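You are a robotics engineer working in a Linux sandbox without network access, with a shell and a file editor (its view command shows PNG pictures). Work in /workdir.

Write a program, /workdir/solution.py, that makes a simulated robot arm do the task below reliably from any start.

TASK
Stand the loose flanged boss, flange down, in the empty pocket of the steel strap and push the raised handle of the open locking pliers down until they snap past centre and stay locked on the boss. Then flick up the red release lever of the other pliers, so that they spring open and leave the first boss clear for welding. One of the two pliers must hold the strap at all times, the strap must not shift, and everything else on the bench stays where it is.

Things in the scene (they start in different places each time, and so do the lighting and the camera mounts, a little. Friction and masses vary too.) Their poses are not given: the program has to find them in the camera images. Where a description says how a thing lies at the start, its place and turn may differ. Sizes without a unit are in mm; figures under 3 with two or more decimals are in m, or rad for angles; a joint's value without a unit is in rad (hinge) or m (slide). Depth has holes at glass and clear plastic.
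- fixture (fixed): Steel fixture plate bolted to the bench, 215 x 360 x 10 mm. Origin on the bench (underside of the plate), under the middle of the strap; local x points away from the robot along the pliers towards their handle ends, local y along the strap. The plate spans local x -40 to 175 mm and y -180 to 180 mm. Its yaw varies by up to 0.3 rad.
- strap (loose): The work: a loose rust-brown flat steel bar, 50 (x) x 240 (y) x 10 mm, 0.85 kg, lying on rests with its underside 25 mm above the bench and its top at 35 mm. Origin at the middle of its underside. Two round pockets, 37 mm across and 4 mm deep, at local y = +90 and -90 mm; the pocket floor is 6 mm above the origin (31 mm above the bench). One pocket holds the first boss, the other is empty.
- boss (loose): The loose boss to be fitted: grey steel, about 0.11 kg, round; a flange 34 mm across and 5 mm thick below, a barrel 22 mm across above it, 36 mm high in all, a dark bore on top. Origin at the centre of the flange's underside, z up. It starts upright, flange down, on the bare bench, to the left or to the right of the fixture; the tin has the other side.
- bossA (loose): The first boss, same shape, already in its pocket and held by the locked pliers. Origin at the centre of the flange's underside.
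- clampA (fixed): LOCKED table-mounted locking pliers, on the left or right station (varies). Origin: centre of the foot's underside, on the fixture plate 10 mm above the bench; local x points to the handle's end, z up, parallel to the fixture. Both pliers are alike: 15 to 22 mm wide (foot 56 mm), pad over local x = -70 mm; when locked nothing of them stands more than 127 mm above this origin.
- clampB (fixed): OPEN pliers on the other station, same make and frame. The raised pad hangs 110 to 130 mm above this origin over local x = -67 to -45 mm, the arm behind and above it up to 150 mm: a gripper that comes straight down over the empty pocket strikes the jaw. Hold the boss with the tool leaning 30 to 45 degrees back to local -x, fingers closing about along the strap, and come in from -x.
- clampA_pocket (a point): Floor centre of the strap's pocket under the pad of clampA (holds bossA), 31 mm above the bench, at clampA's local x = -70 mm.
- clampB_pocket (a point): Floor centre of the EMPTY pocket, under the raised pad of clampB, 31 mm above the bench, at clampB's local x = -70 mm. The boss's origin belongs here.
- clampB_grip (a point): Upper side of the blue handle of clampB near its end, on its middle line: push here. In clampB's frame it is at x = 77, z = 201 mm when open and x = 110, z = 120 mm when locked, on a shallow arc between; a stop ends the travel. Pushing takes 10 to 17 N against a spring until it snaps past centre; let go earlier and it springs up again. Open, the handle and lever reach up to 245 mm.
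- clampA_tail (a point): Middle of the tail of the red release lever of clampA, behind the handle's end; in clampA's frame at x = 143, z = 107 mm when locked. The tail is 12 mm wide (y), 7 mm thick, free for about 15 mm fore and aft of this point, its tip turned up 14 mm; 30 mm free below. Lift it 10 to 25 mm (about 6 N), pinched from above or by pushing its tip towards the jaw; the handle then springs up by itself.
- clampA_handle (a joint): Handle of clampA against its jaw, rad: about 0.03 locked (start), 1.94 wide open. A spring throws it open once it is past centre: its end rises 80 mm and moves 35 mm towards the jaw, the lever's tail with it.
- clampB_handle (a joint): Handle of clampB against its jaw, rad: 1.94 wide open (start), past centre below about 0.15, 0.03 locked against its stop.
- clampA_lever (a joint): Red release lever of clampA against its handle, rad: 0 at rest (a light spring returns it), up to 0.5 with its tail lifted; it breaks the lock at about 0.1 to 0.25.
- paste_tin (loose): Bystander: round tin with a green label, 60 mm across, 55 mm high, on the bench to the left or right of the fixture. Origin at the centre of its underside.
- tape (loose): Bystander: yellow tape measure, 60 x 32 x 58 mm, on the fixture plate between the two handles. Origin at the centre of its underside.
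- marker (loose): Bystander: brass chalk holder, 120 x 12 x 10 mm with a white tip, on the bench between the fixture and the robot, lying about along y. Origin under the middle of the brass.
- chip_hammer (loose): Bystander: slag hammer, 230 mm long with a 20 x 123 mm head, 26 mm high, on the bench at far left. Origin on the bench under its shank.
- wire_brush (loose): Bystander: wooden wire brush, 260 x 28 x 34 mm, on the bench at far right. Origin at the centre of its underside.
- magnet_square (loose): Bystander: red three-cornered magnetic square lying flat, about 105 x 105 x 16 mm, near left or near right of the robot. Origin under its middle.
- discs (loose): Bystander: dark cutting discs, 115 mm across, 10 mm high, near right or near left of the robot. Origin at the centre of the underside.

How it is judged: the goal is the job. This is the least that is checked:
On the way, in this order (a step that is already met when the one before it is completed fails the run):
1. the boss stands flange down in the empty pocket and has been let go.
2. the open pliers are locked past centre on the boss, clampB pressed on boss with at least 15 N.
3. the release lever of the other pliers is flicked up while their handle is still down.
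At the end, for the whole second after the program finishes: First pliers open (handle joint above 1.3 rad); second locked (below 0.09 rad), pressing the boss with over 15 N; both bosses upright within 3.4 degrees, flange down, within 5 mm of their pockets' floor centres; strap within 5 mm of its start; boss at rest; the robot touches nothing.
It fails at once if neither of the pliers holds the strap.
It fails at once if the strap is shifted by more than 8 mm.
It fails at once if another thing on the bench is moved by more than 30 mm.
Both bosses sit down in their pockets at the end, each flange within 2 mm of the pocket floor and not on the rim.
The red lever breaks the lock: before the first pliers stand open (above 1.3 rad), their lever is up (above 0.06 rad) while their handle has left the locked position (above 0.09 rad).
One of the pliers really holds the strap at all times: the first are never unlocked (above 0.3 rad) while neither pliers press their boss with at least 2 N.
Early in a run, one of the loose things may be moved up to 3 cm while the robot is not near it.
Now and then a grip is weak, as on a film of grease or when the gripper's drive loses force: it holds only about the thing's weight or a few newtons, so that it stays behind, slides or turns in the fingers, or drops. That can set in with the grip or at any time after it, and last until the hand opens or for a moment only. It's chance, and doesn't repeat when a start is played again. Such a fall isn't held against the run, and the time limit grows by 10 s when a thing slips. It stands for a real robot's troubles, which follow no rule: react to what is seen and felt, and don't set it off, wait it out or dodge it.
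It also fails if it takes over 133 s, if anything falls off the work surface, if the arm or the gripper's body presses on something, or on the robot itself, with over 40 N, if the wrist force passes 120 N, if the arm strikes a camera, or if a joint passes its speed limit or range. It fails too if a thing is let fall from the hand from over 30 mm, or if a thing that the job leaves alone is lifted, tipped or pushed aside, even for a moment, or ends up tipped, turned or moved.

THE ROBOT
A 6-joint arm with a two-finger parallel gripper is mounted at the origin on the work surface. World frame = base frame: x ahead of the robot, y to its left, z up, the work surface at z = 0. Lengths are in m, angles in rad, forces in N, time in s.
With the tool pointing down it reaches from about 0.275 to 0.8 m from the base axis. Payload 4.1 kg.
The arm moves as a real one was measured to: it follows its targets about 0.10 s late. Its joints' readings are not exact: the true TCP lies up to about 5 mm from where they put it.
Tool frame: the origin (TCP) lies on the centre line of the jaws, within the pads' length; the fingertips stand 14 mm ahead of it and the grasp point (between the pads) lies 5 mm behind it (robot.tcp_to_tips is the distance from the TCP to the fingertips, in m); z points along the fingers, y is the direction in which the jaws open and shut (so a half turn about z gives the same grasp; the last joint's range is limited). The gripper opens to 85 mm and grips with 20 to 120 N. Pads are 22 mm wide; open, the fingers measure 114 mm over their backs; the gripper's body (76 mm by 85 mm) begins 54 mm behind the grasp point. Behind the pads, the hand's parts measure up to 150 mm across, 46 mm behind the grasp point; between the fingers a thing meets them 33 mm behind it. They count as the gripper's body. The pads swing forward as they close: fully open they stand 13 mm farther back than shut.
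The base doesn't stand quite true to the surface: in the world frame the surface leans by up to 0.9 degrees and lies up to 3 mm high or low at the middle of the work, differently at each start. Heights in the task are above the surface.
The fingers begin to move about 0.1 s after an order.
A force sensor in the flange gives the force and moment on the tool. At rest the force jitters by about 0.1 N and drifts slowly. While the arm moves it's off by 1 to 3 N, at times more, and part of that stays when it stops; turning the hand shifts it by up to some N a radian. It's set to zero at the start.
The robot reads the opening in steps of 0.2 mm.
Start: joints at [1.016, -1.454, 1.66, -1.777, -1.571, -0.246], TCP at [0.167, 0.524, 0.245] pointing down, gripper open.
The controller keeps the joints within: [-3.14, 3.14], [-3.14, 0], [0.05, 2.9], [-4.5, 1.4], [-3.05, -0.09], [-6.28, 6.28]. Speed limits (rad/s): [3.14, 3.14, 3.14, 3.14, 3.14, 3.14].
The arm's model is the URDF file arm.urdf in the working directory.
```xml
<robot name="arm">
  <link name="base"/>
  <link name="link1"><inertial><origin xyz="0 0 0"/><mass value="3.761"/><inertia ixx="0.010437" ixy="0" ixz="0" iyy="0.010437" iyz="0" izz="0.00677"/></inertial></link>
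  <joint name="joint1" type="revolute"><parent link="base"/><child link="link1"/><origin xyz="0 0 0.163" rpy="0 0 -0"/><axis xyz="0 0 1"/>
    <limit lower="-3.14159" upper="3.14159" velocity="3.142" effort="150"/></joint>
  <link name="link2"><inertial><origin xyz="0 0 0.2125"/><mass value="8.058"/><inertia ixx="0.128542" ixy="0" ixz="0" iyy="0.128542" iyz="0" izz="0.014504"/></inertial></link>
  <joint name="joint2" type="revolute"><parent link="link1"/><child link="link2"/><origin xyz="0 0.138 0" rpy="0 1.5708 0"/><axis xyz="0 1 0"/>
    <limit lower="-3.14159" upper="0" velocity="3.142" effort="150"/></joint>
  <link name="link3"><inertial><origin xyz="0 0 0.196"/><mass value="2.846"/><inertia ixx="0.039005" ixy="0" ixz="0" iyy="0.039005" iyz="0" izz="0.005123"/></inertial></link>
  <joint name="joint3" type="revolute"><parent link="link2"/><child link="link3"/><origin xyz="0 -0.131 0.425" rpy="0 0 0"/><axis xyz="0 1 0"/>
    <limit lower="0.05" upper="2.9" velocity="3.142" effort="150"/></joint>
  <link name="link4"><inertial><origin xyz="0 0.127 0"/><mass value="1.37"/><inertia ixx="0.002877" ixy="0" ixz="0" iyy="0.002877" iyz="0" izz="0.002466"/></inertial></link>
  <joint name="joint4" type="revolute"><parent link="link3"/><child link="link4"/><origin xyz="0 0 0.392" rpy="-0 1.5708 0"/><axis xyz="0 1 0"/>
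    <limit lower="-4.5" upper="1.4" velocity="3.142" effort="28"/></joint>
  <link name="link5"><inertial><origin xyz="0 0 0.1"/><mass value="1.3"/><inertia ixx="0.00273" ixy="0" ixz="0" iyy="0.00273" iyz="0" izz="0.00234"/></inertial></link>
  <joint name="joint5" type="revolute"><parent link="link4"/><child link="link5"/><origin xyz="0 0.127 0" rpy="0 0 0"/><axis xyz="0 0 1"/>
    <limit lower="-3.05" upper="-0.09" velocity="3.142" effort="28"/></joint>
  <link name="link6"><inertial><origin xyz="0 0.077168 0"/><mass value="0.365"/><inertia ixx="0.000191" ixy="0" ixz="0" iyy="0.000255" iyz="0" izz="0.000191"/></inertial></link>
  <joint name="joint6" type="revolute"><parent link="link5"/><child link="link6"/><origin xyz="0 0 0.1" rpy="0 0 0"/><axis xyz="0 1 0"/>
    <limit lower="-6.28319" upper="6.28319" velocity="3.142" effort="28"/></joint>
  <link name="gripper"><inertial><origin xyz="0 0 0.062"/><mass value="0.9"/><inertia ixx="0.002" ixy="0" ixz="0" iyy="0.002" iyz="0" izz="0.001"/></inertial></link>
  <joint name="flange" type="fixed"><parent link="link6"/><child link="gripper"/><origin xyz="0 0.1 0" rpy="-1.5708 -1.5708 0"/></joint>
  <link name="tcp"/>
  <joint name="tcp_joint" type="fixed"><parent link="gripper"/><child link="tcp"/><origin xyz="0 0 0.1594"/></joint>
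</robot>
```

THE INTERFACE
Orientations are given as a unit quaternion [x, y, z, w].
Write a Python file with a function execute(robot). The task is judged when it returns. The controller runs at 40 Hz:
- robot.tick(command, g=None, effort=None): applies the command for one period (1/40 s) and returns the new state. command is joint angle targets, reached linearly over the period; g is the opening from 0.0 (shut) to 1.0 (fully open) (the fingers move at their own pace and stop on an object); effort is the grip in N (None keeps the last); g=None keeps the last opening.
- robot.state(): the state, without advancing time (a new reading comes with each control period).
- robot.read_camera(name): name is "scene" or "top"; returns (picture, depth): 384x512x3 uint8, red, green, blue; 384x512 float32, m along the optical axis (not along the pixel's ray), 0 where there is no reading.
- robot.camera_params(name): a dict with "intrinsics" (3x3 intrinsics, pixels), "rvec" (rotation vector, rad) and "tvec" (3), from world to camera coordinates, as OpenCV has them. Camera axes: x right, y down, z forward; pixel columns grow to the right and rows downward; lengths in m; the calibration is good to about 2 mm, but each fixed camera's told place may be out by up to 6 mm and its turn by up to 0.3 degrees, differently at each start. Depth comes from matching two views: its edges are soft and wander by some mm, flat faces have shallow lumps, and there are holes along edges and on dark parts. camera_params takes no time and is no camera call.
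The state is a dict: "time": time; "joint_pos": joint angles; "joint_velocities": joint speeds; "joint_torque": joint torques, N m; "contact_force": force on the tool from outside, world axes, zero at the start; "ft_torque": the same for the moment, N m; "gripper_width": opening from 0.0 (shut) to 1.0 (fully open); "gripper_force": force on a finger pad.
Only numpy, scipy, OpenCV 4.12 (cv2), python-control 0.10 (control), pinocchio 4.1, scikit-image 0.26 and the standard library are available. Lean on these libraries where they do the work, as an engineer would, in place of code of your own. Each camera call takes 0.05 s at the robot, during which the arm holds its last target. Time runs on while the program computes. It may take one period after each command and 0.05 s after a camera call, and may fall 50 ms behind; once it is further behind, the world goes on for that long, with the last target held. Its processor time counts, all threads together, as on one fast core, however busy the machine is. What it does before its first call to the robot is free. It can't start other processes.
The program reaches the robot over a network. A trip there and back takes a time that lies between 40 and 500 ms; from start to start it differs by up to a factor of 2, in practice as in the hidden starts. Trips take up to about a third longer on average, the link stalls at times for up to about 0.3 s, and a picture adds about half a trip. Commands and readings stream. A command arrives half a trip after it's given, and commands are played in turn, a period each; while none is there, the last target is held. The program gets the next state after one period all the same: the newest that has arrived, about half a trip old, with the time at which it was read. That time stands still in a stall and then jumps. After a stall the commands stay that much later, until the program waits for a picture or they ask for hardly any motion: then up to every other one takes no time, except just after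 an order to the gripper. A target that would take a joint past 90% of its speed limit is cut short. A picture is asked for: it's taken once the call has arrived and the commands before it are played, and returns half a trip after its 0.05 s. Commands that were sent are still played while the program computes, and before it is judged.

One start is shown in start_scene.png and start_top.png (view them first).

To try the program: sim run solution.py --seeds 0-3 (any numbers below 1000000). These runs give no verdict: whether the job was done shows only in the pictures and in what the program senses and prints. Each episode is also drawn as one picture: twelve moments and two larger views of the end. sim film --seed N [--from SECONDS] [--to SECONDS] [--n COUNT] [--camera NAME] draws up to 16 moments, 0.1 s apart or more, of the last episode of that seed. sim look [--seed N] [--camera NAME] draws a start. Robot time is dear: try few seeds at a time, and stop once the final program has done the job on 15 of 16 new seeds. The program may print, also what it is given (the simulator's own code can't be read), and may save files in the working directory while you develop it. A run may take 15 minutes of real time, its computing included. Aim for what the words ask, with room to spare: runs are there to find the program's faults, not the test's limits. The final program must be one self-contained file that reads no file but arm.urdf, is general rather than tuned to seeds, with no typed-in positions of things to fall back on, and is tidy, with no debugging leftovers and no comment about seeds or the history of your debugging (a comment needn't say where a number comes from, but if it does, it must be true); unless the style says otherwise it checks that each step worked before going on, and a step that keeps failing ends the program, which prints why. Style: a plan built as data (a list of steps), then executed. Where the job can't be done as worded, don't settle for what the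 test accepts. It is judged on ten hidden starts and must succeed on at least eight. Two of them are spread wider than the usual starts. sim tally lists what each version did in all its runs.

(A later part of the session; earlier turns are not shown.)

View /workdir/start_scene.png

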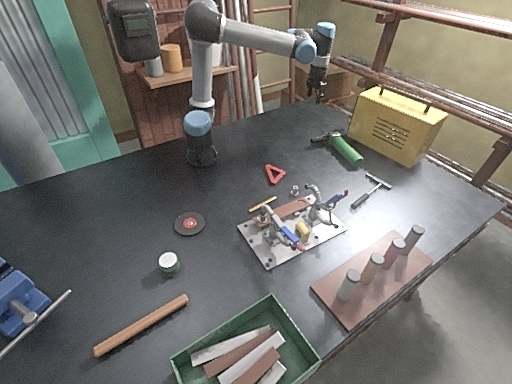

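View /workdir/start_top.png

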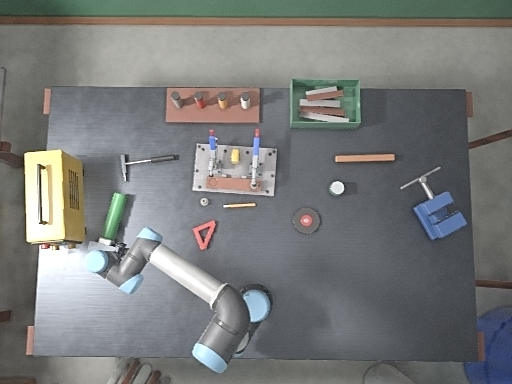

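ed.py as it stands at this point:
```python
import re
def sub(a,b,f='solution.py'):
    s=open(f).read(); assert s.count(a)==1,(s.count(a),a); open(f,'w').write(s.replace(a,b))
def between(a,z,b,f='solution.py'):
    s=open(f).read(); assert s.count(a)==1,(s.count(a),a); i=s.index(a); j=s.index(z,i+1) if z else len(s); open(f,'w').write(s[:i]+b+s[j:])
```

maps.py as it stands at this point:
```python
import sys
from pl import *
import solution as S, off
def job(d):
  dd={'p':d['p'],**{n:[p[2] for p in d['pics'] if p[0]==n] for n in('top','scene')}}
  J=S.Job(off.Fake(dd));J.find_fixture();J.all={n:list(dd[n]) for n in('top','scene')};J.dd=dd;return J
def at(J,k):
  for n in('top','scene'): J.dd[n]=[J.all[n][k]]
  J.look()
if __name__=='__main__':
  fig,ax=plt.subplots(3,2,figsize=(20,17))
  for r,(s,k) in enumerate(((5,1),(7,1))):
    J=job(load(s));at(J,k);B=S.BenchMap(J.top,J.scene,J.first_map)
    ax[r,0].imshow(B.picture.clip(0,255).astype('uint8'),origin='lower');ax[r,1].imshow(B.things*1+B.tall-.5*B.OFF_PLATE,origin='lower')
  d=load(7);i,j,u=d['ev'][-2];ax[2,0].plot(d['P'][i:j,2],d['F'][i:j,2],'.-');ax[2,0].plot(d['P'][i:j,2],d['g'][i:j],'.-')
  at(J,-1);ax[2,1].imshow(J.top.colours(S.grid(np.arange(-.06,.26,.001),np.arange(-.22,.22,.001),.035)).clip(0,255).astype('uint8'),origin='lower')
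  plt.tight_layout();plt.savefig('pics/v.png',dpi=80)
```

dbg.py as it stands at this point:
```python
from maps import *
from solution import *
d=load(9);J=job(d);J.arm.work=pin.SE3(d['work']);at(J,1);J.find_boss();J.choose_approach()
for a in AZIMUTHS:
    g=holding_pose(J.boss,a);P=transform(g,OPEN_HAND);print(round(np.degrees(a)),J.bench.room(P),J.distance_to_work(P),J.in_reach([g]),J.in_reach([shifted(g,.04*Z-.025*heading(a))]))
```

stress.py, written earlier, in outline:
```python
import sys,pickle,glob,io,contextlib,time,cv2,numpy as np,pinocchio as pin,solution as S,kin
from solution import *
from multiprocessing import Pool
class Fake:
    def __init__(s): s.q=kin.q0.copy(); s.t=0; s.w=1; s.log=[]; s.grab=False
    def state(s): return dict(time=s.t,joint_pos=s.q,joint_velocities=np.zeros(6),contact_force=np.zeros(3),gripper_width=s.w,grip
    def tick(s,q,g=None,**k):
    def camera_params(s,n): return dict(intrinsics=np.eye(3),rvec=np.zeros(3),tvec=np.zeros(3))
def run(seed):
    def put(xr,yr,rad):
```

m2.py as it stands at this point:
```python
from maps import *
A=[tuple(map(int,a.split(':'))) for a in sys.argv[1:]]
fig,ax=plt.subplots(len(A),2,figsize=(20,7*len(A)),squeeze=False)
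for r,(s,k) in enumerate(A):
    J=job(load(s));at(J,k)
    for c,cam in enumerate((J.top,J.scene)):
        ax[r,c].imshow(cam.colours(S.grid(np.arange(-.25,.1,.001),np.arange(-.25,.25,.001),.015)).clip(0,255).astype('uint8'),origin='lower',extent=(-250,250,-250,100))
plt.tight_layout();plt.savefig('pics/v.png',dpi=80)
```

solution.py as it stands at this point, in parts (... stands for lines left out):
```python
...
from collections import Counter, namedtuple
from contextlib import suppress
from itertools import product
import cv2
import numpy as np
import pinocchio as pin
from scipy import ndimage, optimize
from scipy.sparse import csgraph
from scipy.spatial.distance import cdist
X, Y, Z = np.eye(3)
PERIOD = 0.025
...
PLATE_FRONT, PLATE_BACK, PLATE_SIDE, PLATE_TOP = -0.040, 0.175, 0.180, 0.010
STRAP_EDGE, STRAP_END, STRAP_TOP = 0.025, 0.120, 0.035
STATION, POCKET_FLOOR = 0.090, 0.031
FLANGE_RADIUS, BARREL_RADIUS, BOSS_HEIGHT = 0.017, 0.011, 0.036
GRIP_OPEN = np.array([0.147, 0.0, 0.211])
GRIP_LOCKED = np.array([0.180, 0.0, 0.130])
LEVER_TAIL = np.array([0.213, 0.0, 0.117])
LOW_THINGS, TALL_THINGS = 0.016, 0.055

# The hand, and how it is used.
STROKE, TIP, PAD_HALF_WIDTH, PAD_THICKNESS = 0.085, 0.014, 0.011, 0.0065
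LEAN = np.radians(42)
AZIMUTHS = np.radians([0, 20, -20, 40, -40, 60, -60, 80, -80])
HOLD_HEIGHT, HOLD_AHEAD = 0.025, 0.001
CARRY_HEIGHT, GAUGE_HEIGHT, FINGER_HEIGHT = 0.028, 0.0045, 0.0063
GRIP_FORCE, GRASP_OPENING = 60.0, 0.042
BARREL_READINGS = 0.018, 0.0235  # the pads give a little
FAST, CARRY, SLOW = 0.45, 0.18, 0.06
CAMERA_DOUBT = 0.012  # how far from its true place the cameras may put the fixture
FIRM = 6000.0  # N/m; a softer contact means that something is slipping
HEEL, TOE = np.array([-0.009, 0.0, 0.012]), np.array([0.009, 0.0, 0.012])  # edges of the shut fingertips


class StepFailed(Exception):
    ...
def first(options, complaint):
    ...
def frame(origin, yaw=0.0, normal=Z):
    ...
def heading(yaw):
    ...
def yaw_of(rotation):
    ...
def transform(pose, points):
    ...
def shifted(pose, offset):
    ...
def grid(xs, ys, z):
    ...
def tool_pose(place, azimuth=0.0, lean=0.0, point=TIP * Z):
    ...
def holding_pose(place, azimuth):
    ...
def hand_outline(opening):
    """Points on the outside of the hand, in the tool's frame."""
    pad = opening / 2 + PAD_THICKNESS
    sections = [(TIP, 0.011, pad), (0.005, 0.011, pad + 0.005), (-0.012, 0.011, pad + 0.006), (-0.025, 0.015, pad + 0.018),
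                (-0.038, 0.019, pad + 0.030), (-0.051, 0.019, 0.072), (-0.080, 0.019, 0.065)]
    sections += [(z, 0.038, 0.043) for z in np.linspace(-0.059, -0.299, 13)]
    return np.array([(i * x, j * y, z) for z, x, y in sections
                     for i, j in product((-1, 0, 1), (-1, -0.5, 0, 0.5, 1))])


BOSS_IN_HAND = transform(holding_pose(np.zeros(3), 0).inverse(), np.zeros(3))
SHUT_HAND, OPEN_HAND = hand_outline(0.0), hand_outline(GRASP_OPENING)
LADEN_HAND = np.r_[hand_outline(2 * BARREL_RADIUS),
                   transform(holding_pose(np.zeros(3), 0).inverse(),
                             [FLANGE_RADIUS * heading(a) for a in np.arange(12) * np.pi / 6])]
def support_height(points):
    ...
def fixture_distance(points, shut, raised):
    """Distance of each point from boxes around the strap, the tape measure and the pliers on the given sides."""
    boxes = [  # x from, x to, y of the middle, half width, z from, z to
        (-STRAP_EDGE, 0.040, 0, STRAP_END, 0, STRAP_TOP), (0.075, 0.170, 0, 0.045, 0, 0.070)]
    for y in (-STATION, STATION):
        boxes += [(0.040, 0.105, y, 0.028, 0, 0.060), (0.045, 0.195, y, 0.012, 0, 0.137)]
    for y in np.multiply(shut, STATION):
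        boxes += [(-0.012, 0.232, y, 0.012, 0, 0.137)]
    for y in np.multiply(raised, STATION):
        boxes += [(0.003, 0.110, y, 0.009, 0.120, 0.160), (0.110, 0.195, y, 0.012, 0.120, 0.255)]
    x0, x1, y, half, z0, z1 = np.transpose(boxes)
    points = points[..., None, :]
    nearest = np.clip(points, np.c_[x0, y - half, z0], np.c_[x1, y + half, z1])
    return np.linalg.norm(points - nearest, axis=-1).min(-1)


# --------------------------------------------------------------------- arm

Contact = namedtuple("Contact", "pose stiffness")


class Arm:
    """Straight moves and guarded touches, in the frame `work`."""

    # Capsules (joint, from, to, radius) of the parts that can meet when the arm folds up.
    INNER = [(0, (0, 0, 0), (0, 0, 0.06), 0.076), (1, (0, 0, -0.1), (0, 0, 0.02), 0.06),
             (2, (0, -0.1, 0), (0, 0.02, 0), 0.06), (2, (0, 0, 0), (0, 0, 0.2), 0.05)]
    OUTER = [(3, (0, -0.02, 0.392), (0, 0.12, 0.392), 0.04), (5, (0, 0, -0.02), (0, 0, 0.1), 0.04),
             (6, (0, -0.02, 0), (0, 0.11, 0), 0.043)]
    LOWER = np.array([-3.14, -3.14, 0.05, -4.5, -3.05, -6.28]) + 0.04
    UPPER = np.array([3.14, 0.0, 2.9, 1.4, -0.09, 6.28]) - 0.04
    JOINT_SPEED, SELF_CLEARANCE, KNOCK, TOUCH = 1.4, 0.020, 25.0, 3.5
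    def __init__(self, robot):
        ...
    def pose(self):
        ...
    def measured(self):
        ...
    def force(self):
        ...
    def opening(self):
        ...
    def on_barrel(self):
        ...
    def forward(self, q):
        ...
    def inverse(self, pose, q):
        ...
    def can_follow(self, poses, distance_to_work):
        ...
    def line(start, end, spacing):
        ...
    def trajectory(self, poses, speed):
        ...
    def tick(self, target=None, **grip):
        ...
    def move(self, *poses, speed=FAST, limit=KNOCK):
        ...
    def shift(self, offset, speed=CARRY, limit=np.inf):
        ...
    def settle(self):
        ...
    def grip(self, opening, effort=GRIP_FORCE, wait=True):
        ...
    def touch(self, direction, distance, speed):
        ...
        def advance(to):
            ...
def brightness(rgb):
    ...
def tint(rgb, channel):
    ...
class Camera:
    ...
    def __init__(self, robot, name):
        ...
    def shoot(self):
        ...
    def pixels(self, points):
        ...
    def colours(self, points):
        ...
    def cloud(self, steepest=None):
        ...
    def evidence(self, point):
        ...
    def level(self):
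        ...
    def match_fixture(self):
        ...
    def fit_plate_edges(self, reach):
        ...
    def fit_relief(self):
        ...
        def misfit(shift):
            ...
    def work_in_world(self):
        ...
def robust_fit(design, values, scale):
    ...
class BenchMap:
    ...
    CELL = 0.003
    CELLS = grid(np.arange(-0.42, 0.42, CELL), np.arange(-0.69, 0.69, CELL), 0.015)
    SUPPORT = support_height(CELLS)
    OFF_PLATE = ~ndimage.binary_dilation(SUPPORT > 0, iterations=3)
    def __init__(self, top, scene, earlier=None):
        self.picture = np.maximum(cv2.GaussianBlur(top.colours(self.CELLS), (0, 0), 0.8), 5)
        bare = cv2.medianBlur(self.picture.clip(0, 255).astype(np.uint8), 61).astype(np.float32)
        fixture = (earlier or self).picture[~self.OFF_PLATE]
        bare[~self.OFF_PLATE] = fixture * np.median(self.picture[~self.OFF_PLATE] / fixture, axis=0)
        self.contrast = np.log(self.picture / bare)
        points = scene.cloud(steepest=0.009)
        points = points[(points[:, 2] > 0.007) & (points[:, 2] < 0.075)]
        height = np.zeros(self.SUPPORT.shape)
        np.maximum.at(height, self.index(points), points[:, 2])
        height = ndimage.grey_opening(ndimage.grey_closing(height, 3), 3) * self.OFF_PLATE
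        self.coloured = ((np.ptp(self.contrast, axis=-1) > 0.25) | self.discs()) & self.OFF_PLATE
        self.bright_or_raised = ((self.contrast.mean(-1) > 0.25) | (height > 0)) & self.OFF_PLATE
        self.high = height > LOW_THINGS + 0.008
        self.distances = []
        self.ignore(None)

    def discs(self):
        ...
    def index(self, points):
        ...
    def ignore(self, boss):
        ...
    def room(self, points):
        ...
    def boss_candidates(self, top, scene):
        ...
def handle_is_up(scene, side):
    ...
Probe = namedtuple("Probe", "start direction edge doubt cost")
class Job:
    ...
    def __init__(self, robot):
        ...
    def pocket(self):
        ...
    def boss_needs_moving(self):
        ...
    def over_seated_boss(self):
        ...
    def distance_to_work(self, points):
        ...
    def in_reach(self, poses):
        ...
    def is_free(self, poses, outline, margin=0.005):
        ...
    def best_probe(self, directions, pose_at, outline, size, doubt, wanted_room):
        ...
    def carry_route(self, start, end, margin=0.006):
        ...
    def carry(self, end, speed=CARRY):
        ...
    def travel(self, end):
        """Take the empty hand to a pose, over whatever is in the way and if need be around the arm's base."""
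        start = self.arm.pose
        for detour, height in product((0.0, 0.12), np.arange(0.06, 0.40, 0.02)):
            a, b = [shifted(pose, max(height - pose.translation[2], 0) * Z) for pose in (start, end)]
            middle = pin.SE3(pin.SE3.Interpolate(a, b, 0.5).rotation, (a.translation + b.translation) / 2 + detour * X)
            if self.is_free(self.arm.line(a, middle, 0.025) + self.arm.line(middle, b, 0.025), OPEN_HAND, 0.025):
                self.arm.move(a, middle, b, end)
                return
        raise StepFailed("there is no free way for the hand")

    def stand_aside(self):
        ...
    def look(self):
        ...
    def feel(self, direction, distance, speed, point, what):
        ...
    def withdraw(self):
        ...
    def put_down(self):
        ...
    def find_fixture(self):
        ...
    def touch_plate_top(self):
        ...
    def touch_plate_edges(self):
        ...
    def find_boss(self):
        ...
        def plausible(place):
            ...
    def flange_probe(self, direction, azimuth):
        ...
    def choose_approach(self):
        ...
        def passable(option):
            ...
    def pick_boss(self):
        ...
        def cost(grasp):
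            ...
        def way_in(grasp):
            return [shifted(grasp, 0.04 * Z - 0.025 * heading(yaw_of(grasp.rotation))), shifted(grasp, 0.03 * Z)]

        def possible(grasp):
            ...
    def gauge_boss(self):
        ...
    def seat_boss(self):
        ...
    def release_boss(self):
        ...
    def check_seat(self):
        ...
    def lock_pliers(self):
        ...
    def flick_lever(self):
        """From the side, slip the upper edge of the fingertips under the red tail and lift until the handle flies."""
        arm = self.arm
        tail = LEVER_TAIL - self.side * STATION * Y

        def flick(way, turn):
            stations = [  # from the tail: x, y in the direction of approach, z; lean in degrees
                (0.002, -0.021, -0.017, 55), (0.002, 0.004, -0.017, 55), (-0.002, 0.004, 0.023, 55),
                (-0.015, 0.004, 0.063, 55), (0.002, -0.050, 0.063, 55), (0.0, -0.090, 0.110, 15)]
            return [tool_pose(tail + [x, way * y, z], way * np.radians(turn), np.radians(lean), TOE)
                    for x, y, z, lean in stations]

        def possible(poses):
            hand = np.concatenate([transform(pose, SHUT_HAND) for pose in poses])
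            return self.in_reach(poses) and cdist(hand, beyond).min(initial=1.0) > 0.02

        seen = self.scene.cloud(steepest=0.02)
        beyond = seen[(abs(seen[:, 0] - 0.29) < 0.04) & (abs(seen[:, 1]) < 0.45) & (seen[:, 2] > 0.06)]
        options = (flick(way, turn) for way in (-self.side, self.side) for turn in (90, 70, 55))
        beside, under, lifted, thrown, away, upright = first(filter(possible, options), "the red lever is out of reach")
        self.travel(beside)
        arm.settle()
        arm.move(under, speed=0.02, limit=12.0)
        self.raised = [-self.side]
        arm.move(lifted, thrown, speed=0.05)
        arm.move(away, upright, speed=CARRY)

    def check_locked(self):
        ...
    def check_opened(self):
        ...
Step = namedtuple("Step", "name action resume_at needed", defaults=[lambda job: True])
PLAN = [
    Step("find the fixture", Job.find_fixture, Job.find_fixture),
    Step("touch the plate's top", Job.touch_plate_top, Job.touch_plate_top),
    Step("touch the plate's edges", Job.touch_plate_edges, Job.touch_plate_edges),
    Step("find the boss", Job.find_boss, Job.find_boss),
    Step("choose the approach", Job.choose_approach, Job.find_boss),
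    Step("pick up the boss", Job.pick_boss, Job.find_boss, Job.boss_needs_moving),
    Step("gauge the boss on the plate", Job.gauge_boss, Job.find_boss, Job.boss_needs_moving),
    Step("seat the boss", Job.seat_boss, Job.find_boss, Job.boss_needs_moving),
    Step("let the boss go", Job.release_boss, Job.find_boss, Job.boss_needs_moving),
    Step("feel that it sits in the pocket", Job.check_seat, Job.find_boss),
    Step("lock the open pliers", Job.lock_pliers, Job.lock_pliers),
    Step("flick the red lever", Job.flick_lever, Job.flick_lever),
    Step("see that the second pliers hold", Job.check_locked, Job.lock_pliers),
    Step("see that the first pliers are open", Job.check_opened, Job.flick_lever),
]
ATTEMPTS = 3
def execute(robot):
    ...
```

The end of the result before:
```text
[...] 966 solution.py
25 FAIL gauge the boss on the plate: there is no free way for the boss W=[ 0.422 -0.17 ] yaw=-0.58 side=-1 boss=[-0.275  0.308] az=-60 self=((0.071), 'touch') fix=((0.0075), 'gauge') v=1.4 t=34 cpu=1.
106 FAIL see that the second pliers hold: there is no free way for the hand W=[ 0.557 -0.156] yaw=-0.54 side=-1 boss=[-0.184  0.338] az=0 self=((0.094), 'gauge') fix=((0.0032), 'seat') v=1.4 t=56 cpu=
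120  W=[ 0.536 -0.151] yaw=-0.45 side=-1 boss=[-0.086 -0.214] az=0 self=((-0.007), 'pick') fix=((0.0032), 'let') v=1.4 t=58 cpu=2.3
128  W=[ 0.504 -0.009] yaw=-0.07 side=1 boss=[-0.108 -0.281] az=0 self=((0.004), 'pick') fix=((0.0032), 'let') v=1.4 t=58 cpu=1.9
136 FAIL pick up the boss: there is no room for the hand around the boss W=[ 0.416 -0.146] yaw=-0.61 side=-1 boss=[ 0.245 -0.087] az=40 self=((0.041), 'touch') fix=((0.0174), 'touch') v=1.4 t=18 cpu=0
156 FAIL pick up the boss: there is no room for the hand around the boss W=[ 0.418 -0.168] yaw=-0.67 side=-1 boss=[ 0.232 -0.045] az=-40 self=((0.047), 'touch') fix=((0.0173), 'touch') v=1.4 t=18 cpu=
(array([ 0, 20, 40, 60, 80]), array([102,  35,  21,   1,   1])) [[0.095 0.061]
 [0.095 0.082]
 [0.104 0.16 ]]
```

```bash
cd /workdir; python - <<'E'
from ed import *
between('            if self.is_free(self.arm.line(a, middle','        raise StepFailed("there is no free way for the hand','''            if not self.is_free(arm.line(a, middle, 0.025) + arm.line(middle, b, 0.025), OPEN_HAND, 0.025):
                continue
            rounded = arm.trajectory([a, middle, b, end], FAST)
            if self.in_reach(map(arm.forward, rounded[12:-12:2])):
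                arm.move(a, middle, b, end)
                return
''')
sub('''        start = self.arm.pose
        for detour, height in product((0.0, 0.12)''','''        arm, start = self.arm, self.arm.pose
        for detour, height in product((0.0, 0.1, 0.2)''')
sub('(0.0, -0.090, 0.110, 15)','(-0.050, -0.090, 0.110, 15)')
sub('''        arm.move(under, speed=0.02, limit=12.0)
        self.raised = [-self.side]
''','''        self.raised = [-self.side]
        arm.move(under, speed=0.02, limit=12.0)
''')
between('    sections = [(TIP','    sections +=','''    sections = [  # z, half width in x, half width in y
        (TIP, 0.011, pad), (0.005, 0.011, pad + 0.005), (-0.012, 0.011, pad + 0.006), (-0.025, 0.015, pad + 0.018),
        (-0.038, 0.019, pad + 0.030), (-0.051, 0.019, 0.072), (-0.080, 0.019, 0.065)]
''')
sub('''LOW_THINGS, TALL_THINGS = 0.016, 0.055''','''LOW_THINGS, TALL_THINGS = 0.016, 0.055  # heights allowed for bystanders''')
sub('''HOLD_HEIGHT, HOLD_AHEAD = 0.025, 0.001''','''HOLD_HEIGHT, HOLD_AHEAD = 0.025, 0.001  # the held boss's origin lies this far below and ahead of the TCP''')
sub('''FAST, CARRY, SLOW = 0.45, 0.18, 0.06''','''FAST, CARRY, SLOW = 0.45, 0.18, 0.06  # m/s''')
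sub('''    JOINT_SPEED, SELF_CLEARANCE, KNOCK, TOUCH = 1.4, 0.020, 25.0, 3.5''','''    JOINT_SPEED, SELF_CLEARANCE = 1.4, 0.020
    KNOCK, TOUCH = 25.0, 3.5  # N''')
E
OMP_NUM_THREADS=1 python stress.py 200 | cut -c1-200 | tail -12; cat > dbg.py <<'E'
from maps import *
from solution import *
for s in (2,3,5,6,7,8,9,12):
    d=load(s);J=job(d);J.arm.work=pin.SE3(d['work']);at(J,1);J.find_boss();J.choose_approach()
    try: J.pick_boss()
    except Exception as e: print(s,repr(e),J.grasp is not None and (np.degrees(yaw_of(J.grasp.rotation)).round(),J.bench.room(transform(J.grasp,OPEN_HAND))))
    o=[]
    for k in(0,-1):
        at(J,k);x,y,z=J.scene.cloud().T;o+=[int(((x>0)&(x<.2)&(abs(y-sd*.09)<.025)&(z>.148)&(z<.26)).sum()) for sd in(J.side,-J.side)]
    print('   up counts',o)
E
python dbg.py
```

```text
25 FAIL gauge the boss on the plate: there is no free way for the boss W=[ 0.422 -0.17 ] yaw=-0.58 side=-1 boss=[-0.275  0.308] az=-60 self=((0.071), 'touch') fix=((0.0075), 'gauge') v=1.4 t=34 cpu=2.
120  W=[ 0.536 -0.151] yaw=-0.45 side=-1 boss=[-0.086 -0.214] az=0 self=((-0.007), 'pick') fix=((0.0032), 'let') v=1.4 t=58 cpu=1.6
128  W=[ 0.504 -0.009] yaw=-0.07 side=1 boss=[-0.108 -0.281] az=0 self=((0.004), 'pick') fix=((0.0032), 'let') v=1.4 t=58 cpu=2.5
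136 FAIL pick up the boss: there is no room for the hand around the boss W=[ 0.416 -0.146] yaw=-0.61 side=-1 boss=[ 0.245 -0.087] az=40 self=((0.041), 'touch') fix=((0.0174), 'touch') v=1.4 t=18 cpu=1
156 FAIL pick up the boss: there is no room for the hand around the boss W=[ 0.418 -0.168] yaw=-0.67 side=-1 boss=[ 0.232 -0.045] az=-40 self=((0.047), 'touch') fix=((0.0173), 'touch') v=1.4 t=18 cpu=
184 FAIL pick up the boss: there is no room for the hand around the boss W=[0.398 0.028] yaw=0.34 side=1 boss=[ 0.005 -0.405] az=-60 self=((0.026), 'touch') fix=((0.0113), 'touch') v=1.4 t=17 cpu=50.4
193  W=[ 0.478 -0.084] yaw=-0.03 side=1 boss=[-0.097 -0.21 ] az=0 self=((0.001), 'pick') fix=((0.0032), 'let') v=1.4 t=58 cpu=1.7
(array([ 0, 20, 40, 60, 80]), array([130,  42,  25,   2,   1])) [[0.095 0.061]
 [0.095 0.082]
 [0.105 0.16 ]]
2 KeyError('gripper_force') (np.float64(-20.0), np.float64(0.13104197800704934))
   up counts [70, 0, 0, 120]
3 KeyError('gripper_force') (np.float64(0.0), np.float64(0.1295569372901351))
   up counts [87, 0, 101, 0]
5 StepFailed('there is no room for the hand around the boss') False
   up counts [120, 0, 0, 69]
6 KeyError('gripper_force') (np.float64(0.0), np.float64(0.039))
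   up counts [89, 0, 0, 124]
7 KeyError('gripper_force') (np.float64(0.0), np.float64(0.06462197768561405))
   up counts [119, 0, 0, 108]
8 KeyError('gripper_force') (np.float64(0.0), np.float64(0.078))
   up counts [135, 0, 0, 90]
9 KeyError('gripper_force') (np.float64(20.0), np.float64(0.1164989270336856))
   up counts [91, 0, 0, 80]
12 KeyError('gripper_force') (np.float64(-20.0), np.float64(0.08077747210701756))
   up counts [74, 0, 0, 91]
```

```bash
cd /workdir; cat > dbg2.py <<'E'
from maps import *
from solution import *
d=load(5);J=job(d);J.arm.work=pin.SE3(d['work']);at(J,1);J.find_boss();J.choose_approach()
for a in AZIMUTHS:
    g=holding_pose(J.boss,a);P=transform(g,OPEN_HAND);print(round(np.degrees(a)),J.bench.room(P),J.bench.room(P+.008*Z),J.in_reach([g]),J.in_reach([shifted(g,.04*Z-.025*heading(a))]))
fig,ax=plt.subplots(1,3,figsize=(18,6));i,j=J.bench.index(J.boss);w=np.s_[i-25:i+26,j-25:j+26];e=(-76.5,76.5,-76.5,76.5)
ax[0].imshow(J.top.colours(J.boss+grid(np.arange(-.076,.076,.001),np.arange(-.076,.076,.001),.012)).clip(0,255).astype('uint8'),origin='lower',extent=e)
for k in(0,1): ax[k+1].imshow(J.bench.distances[k][1][w]==0,origin='lower',extent=e)
for a in ax:a.add_patch(plt.Circle((0,0),17,fill=False,color='c'))
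plt.savefig('pics/v.png',dpi=70)
import stress,kin
o=kin.selfd;best=[]
def sd(q): r=o(q);best.append((r,q.round(2).tolist()));return r
kin.selfd=sd;stress.run(120);print(min(best),best.index(min(best))*6/40)
E
python dbg2.py
```

View /workdir/pics/v.png

```text
0 0.0 0.003 True True
20 0.0 0.0 False True
-20 0.006 0.00948683298050514 True False
40 0.0 0.0 True True
-40 0.003 0.00670820393249937 True False
60 0.0 0.0 True True
-60 0.0 0.0 True True
80 0.0 0.0 True True
-80 0.0 0.0 True True
((np.float64(-0.007), (2, 9), np.float64(0.186)), [-1.27, -3.01, 2.62, -1.3, -1.16, -1.41]) 20.4
```

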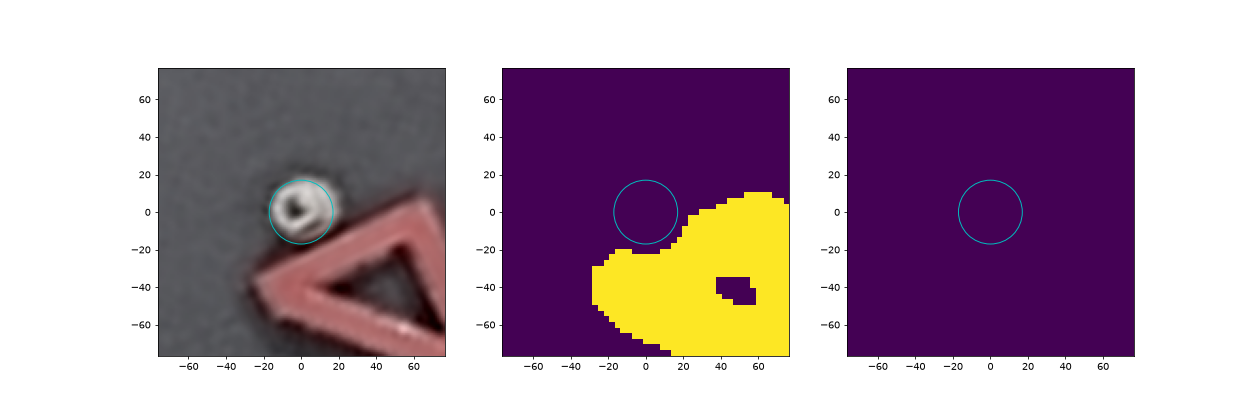

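```bash
cd /workdir; python - <<'E'
from ed import *
sub('''            return [shifted(grasp, 0.04 * Z - 0.025 * heading(yaw_of(grasp.rotation))), shifted(grasp, 0.03 * Z)]''','''            back = 0.025 if self.boss[2] > PLATE_TOP / 2 else 0.0  # to pass under the raised jaw
            return [shifted(grasp, 0.04 * Z - back * heading(yaw_of(grasp.rotation))), shifted(grasp, 0.03 * Z)]''')
sub('''        self.coloured = ((np.ptp(self.contrast, axis=-1) > 0.25) | self.discs()) & self.OFF_PLATE''','''        coloured = ndimage.binary_erosion(np.ptp(self.contrast, axis=-1) > 0.25)  # colour bleeds over edges
        self.coloured = (coloured | self.discs()) & self.OFF_PLATE''')
sub('(0, 0.11, 0), 0.043)]','(0, 0.11, 0), 0.043), (6, (0, 0.12, 0), (0, 0.21, 0), 0.05)]')
sub('''            if (cdist(inner, outer) - self.radii).min() < self.SELF_CLEARANCE \\
                    or distance_to_work(transform(self.work.inverse(), outer)) < 0.075:''','''            wrist = transform(self.work.inverse(), outer[:-8])  # the last capsule is the hand
            if (cdist(inner, outer) - self.radii).min() < self.SELF_CLEARANCE or distance_to_work(wrist) < 0.075:''')
sub('''    LOWER = np.array([-3.14, -3.14, 0.05, -4.5, -3.05, -6.28]) + 0.04''','''    LOWER = np.array([-3.14, -2.4, 0.05, -4.5, -3.05, -6.28]) + 0.04  # the upper arm is not let fall far back''')
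E
OMP_NUM_THREADS=1 python stress.py 200 | cut -c1-200 | tail -12; python dbg.py | grep -v counts; md5sum solution.py
```

```bash
cd /workdir; sim run solution.py --seeds 100-103 | tee -a final.txt | grep -v ': done$'
```

```text
25 FAIL gauge the boss on the plate: there is no free way for the boss W=[ 0.422 -0.17 ] yaw=-0.58 side=-1 boss=[-0.275  0.308] az=-60 self=((0.071), 'touch') fix=((0.0075), 'gauge') v=1.4 t=34 cpu=3.
136 FAIL pick up the boss: there is no room for the hand around the boss W=[ 0.416 -0.146] yaw=-0.61 side=-1 boss=[ 0.245 -0.087] az=40 self=((0.041), 'touch') fix=((0.0174), 'touch') v=1.4 t=17 cpu=1
156 FAIL pick up the boss: there is no room for the hand around the boss W=[ 0.418 -0.168] yaw=-0.67 side=-1 boss=[ 0.232 -0.045] az=-40 self=((0.047), 'touch') fix=((0.0174), 'touch') v=1.4 t=17 cpu=
184 FAIL pick up the boss: there is no room for the hand around the boss W=[0.398 0.028] yaw=0.34 side=1 boss=[ 0.005 -0.405] az=-60 self=((0.026), 'touch') fix=((0.0113), 'touch') v=1.4 t=17 cpu=54.4
(array([ 0, 20, 40, 60, 80]), array([130,  42,  25,   2,   1])) [[0.095 0.061]
 [0.095 0.082]
 [0.105 0.16 ]]
2 KeyError('gripper_force') (np.float64(-20.0), np.float64(0.13392908571329828))
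3 KeyError('gripper_force') (np.float64(0.0), np.float64(0.13024976007655448))
5 KeyError('gripper_force') (np.float64(-20.0), np.float64(0.006))
6 KeyError('gripper_force') (np.float64(0.0), np.float64(0.039))
7 KeyError('gripper_force') (np.float64(0.0), np.float64(0.06462197768561405))
8 KeyError('gripper_force') (np.float64(0.0), np.float64(0.081))
9 KeyError('gripper_force') (np.float64(20.0), np.float64(0.1164989270336856))
12 KeyError('gripper_force') (np.float64(-20.0), np.float64(0.08077747210701756))
112ef7cf1e52bffb381ffa63acb885b4  solution.py
```

```text
seed 100: ran (89.99 s, 0.45 s of it while the program computed)
  peaks (forces smoothed over 0.04 s; joint_speed as a share of its limit): {'wrist_N': 61.48, 'joint_speed': 0.45}
  printed:
     69.5 s  feel that it sits in the pocket: yes, within 0.2 mm
    The job is done.
seed 101: ran (76.42 s, 0.47 s of it while the program computed)
  peaks (forces smoothed over 0.04 s; joint_speed as a share of its limit): {'wrist_N': 31.26, 'joint_speed': 0.45}
  printed:
     57.4 s  feel that it sits in the pocket: yes, within 0.3 mm
    The job is done.
seed 102: ran (82.43 s, 1.24 s of it while the program computed)
  peaks (forces smoothed over 0.04 s; joint_speed as a share of its limit): {'wrist_N': 29.79, 'joint_speed': 0.45}
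  printed:
     63.6 s  feel that it sits in the pocket: yes, within 0.5 mm
    The job is done.
seed 103: ran (71.45 s, 0.55 s of it while the program computed)
  peaks (forces smoothed over 0.04 s; joint_speed as a share of its limit): {'wrist_N': 36.74, 'joint_speed': 0.45}
  printed:
     52.8 s  feel that it sits in the pocket: yes, within 0.2 mm
    The job is done.
seed 100 drawn, picture: /workdir/pics/film_26_100.png
seed 101 drawn, picture: /workdir/pics/film_26_101.png
seed 102 drawn, picture: /workdir/pics/film_26_102.png
seed 103 drawn, picture: /workdir/pics/film_26_103.png
4 run
```

```bash
cd /workdir; sim run solution.py --seeds 104-109 | tee -a final.txt | grep -v ': done$'
cat > mont.py <<'E'
import sys,glob,cv2,os,numpy as np
T=[]
for s in range(int(sys.argv[1]),int(sys.argv[2])+1):
    im=cv2.imread(max(glob.glob(f'pics/film_*_{s}.png'),key=os.path.getmtime))
    t=cv2.resize(im[675+175:675+345,600+215:600+455],None,fx=2,fy=2,interpolation=cv2.INTER_CUBIC);cv2.putText(t,str(s),(5,25),0,.8,(0,255,255),2);T.append(t)
T+=[T[0]*0]*(-len(T)%4)
cv2.imwrite('pics/v.png',np.vstack([np.hstack(T[i:i+4]) for i in range(0,len(T),4)]))
E
python mont.py 100 109; sim tally | tail -3
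```

View /workdir/pics/v.png

```text
seed 104: ran (78.43 s, 0.99 s of it while the program computed)
  peaks (forces smoothed over 0.04 s; joint_speed as a share of its limit): {'wrist_N': 47.49, 'joint_speed': 0.45}
  printed:
     59.9 s  feel that it sits in the pocket: yes, within 0.4 mm
    The job is done.
seed 105: ran (75.36 s, 0.51 s of it while the program computed)
  peaks (forces smoothed over 0.04 s; joint_speed as a share of its limit): {'wrist_N': 24.54, 'joint_speed': 0.45}
  printed:
     56.8 s  feel that it sits in the pocket: yes, within 0.6 mm
    The job is done.
seed 106: ran (77.37 s, 0.71 s of it while the program computed)
  peaks (forces smoothed over 0.04 s; joint_speed as a share of its limit): {'wrist_N': 51.46, 'joint_speed': 0.45}
  printed:
     58.4 s  feel that it sits in the pocket: yes, within 0.0 mm
    The job is done.
seed 107: ran (86.78 s, 0.33 s of it while the program computed)
  peaks (forces smoothed over 0.04 s; joint_speed as a share of its limit): {'wrist_N': 52.26, 'joint_speed': 0.45}
  printed:
     66.1 s  feel that it sits in the pocket: yes, within 1.2 mm
    The job is done.
seed 108: ran (87.53 s, 0.6 s of it while the program computed)
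  peaks (forces smoothed over 0.04 s; joint_speed as a share of its limit): {'wrist_N': 30.24, 'joint_speed': 0.45}
  printed:
     31.4 s  pick up the boss: FAILED, the boss has slipped from the fingers
     68.5 s  feel that it sits in the pocket: yes, within 0.3 mm
    The job is done.
seed 109: ran (76.03 s, 0.7 s of it while the program computed)
  peaks (forces smoothed over 0.04 s; joint_speed as a share of its limit): {'wrist_N': 38.46, 'joint_speed': 0.45}
  printed:
     57.6 s  feel that it sits in the pocket: yes, within 0.4 mm
    The job is done.
seed 104 drawn, picture: /workdir/pics/film_32_104.png
seed 105 drawn, picture: /workdir/pics/film_32_105.png
seed 106 drawn, picture: /workdir/pics/film_32_106.png
seed 107 drawn, picture: /workdir/pics/film_32_107.png
seed 108 drawn, picture: /workdir/pics/film_32_108.png
seed 109 drawn, picture: /workdir/pics/film_32_109.png
6 run
version 14, dev.py: 1 runs, on seeds 9; peak wrist force 78 N, highest fall 6 mm, largest shift of a thing to be left alone 20 mm
version 15, dev.py: 1 runs, on seeds 12; peak wrist force 32 N, highest fall 6 mm, largest shift of a thing to be left alone 0 mm
version 16, solution.py as it stands: 10 runs, on seeds 100-109; peak wrist force 62 N, highest fall 0 mm, largest shift of a thing to be left alone 1 mm
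```

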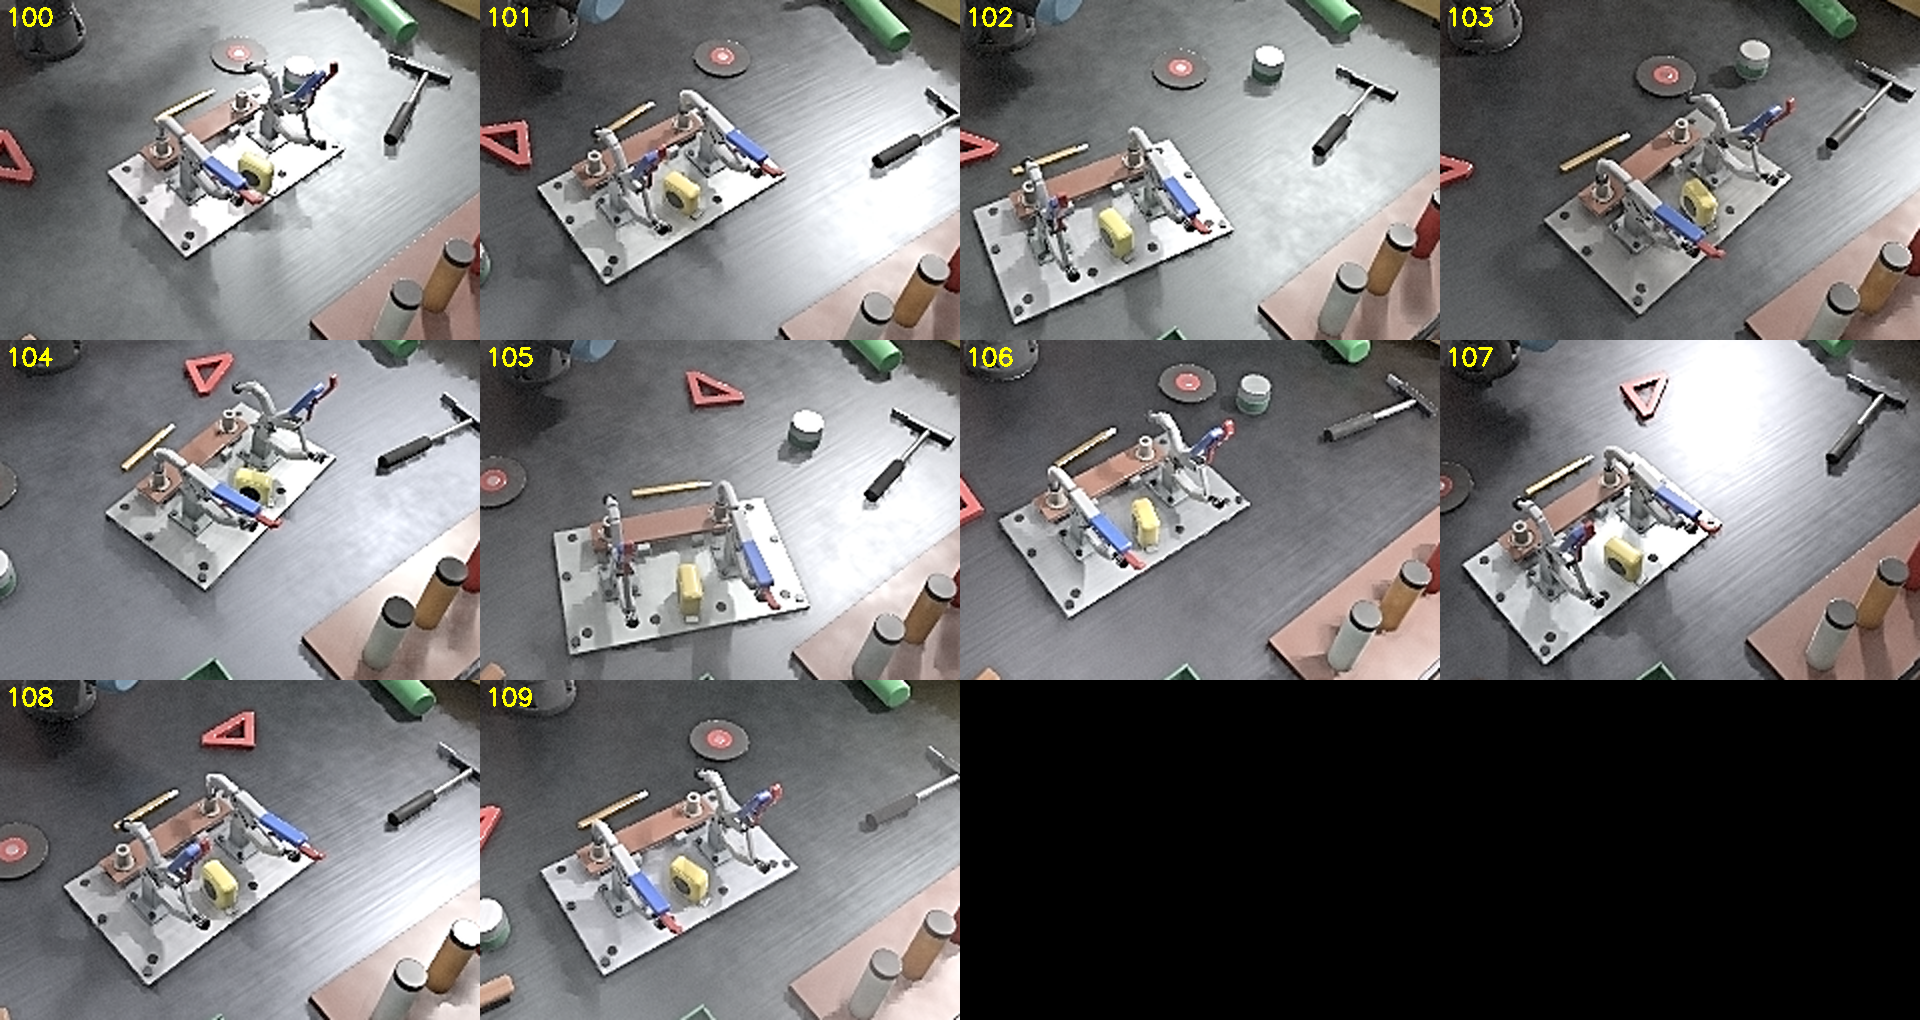

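```bash
cd /workdir; sim tally | cut -c1-170; cat > m3.py <<'E'
from maps import *
J=job(load(9));fig,ax=plt.subplots(3,2,figsize=(20,15))
for k in range(5):
    at(J,k);a=ax.flat[k];a.imshow(J.top.colours(S.grid(np.arange(-.35,.25,.001),np.arange(-.45,.6,.001),.01)).clip(0,255).astype('uint8'),origin='lower',extent=(-450,600,-350,250));a.grid(alpha=.3)
d=load(9);m=(d['t']>50)&(d['t']<80);ax.flat[5].plot(d['t'][m],d['P'][m]);ax.flat[5].plot(d['t'][m],d['F'][m]*5,lw=.6);ax.flat[5].set_ylim(-220,150)
plt.tight_layout();plt.savefig('pics/v.png',dpi=85)
E
python m3.py
```

View /workdir/pics/v.png

```text
versions 1-4: 5 runs
version 5, dev.py: 4 runs, on seeds 2-5; peak wrist force 123 N, highest fall 0 mm, largest shift of a thing to be left alone 0 mm
version 6, dev.py: 1 runs, on seeds 5; peak wrist force 66 N, highest fall 0 mm, largest shift of a thing to be left alone 0 mm
version 7, dev.py: 4 runs, on seeds 5-8; peak wrist force 77 N, highest fall 0 mm, largest shift of a thing to be left alone 0 mm
version 8, dev.py: 1 runs, on seeds 9; peak wrist force 78 N, highest fall 3 mm, largest shift of a thing to be left alone 11 mm
version 9, dev.py: 1 runs, on seeds 12; peak wrist force 33 N, highest fall 7 mm, largest shift of a thing to be left alone 96 mm
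version 10, dev.py: 1 runs, on seeds 9; peak wrist force 78 N, highest fall 12 mm, largest shift of a thing to be left alone 21 mm
version 11, dev.py: 1 runs, on seeds 12; peak wrist force 32 N, highest fall 7 mm, largest shift of a thing to be left alone 0 mm
version 12, dev.py: 1 runs, on seeds 9; peak wrist force 78 N, highest fall 0 mm, largest shift of a thing to be left alone 0 mm
version 13, dev.py: 1 runs, on seeds 12; peak wrist force 32 N, highest fall 0 mm, largest shift of a thing to be left alone 0 mm
version 14, dev.py: 1 runs, on seeds 9; peak wrist force 78 N, highest fall 6 mm, largest shift of a thing to be left alone 20 mm
version 15, dev.py: 1 runs, on seeds 12; peak wrist force 32 N, highest fall 6 mm, largest shift of a thing to be left alone 0 mm
version 16, solution.py as it stands: 10 runs, on seeds 100-109; peak wrist force 62 N, highest fall 0 mm, largest shift of a thing to be left alone 1 mm
```

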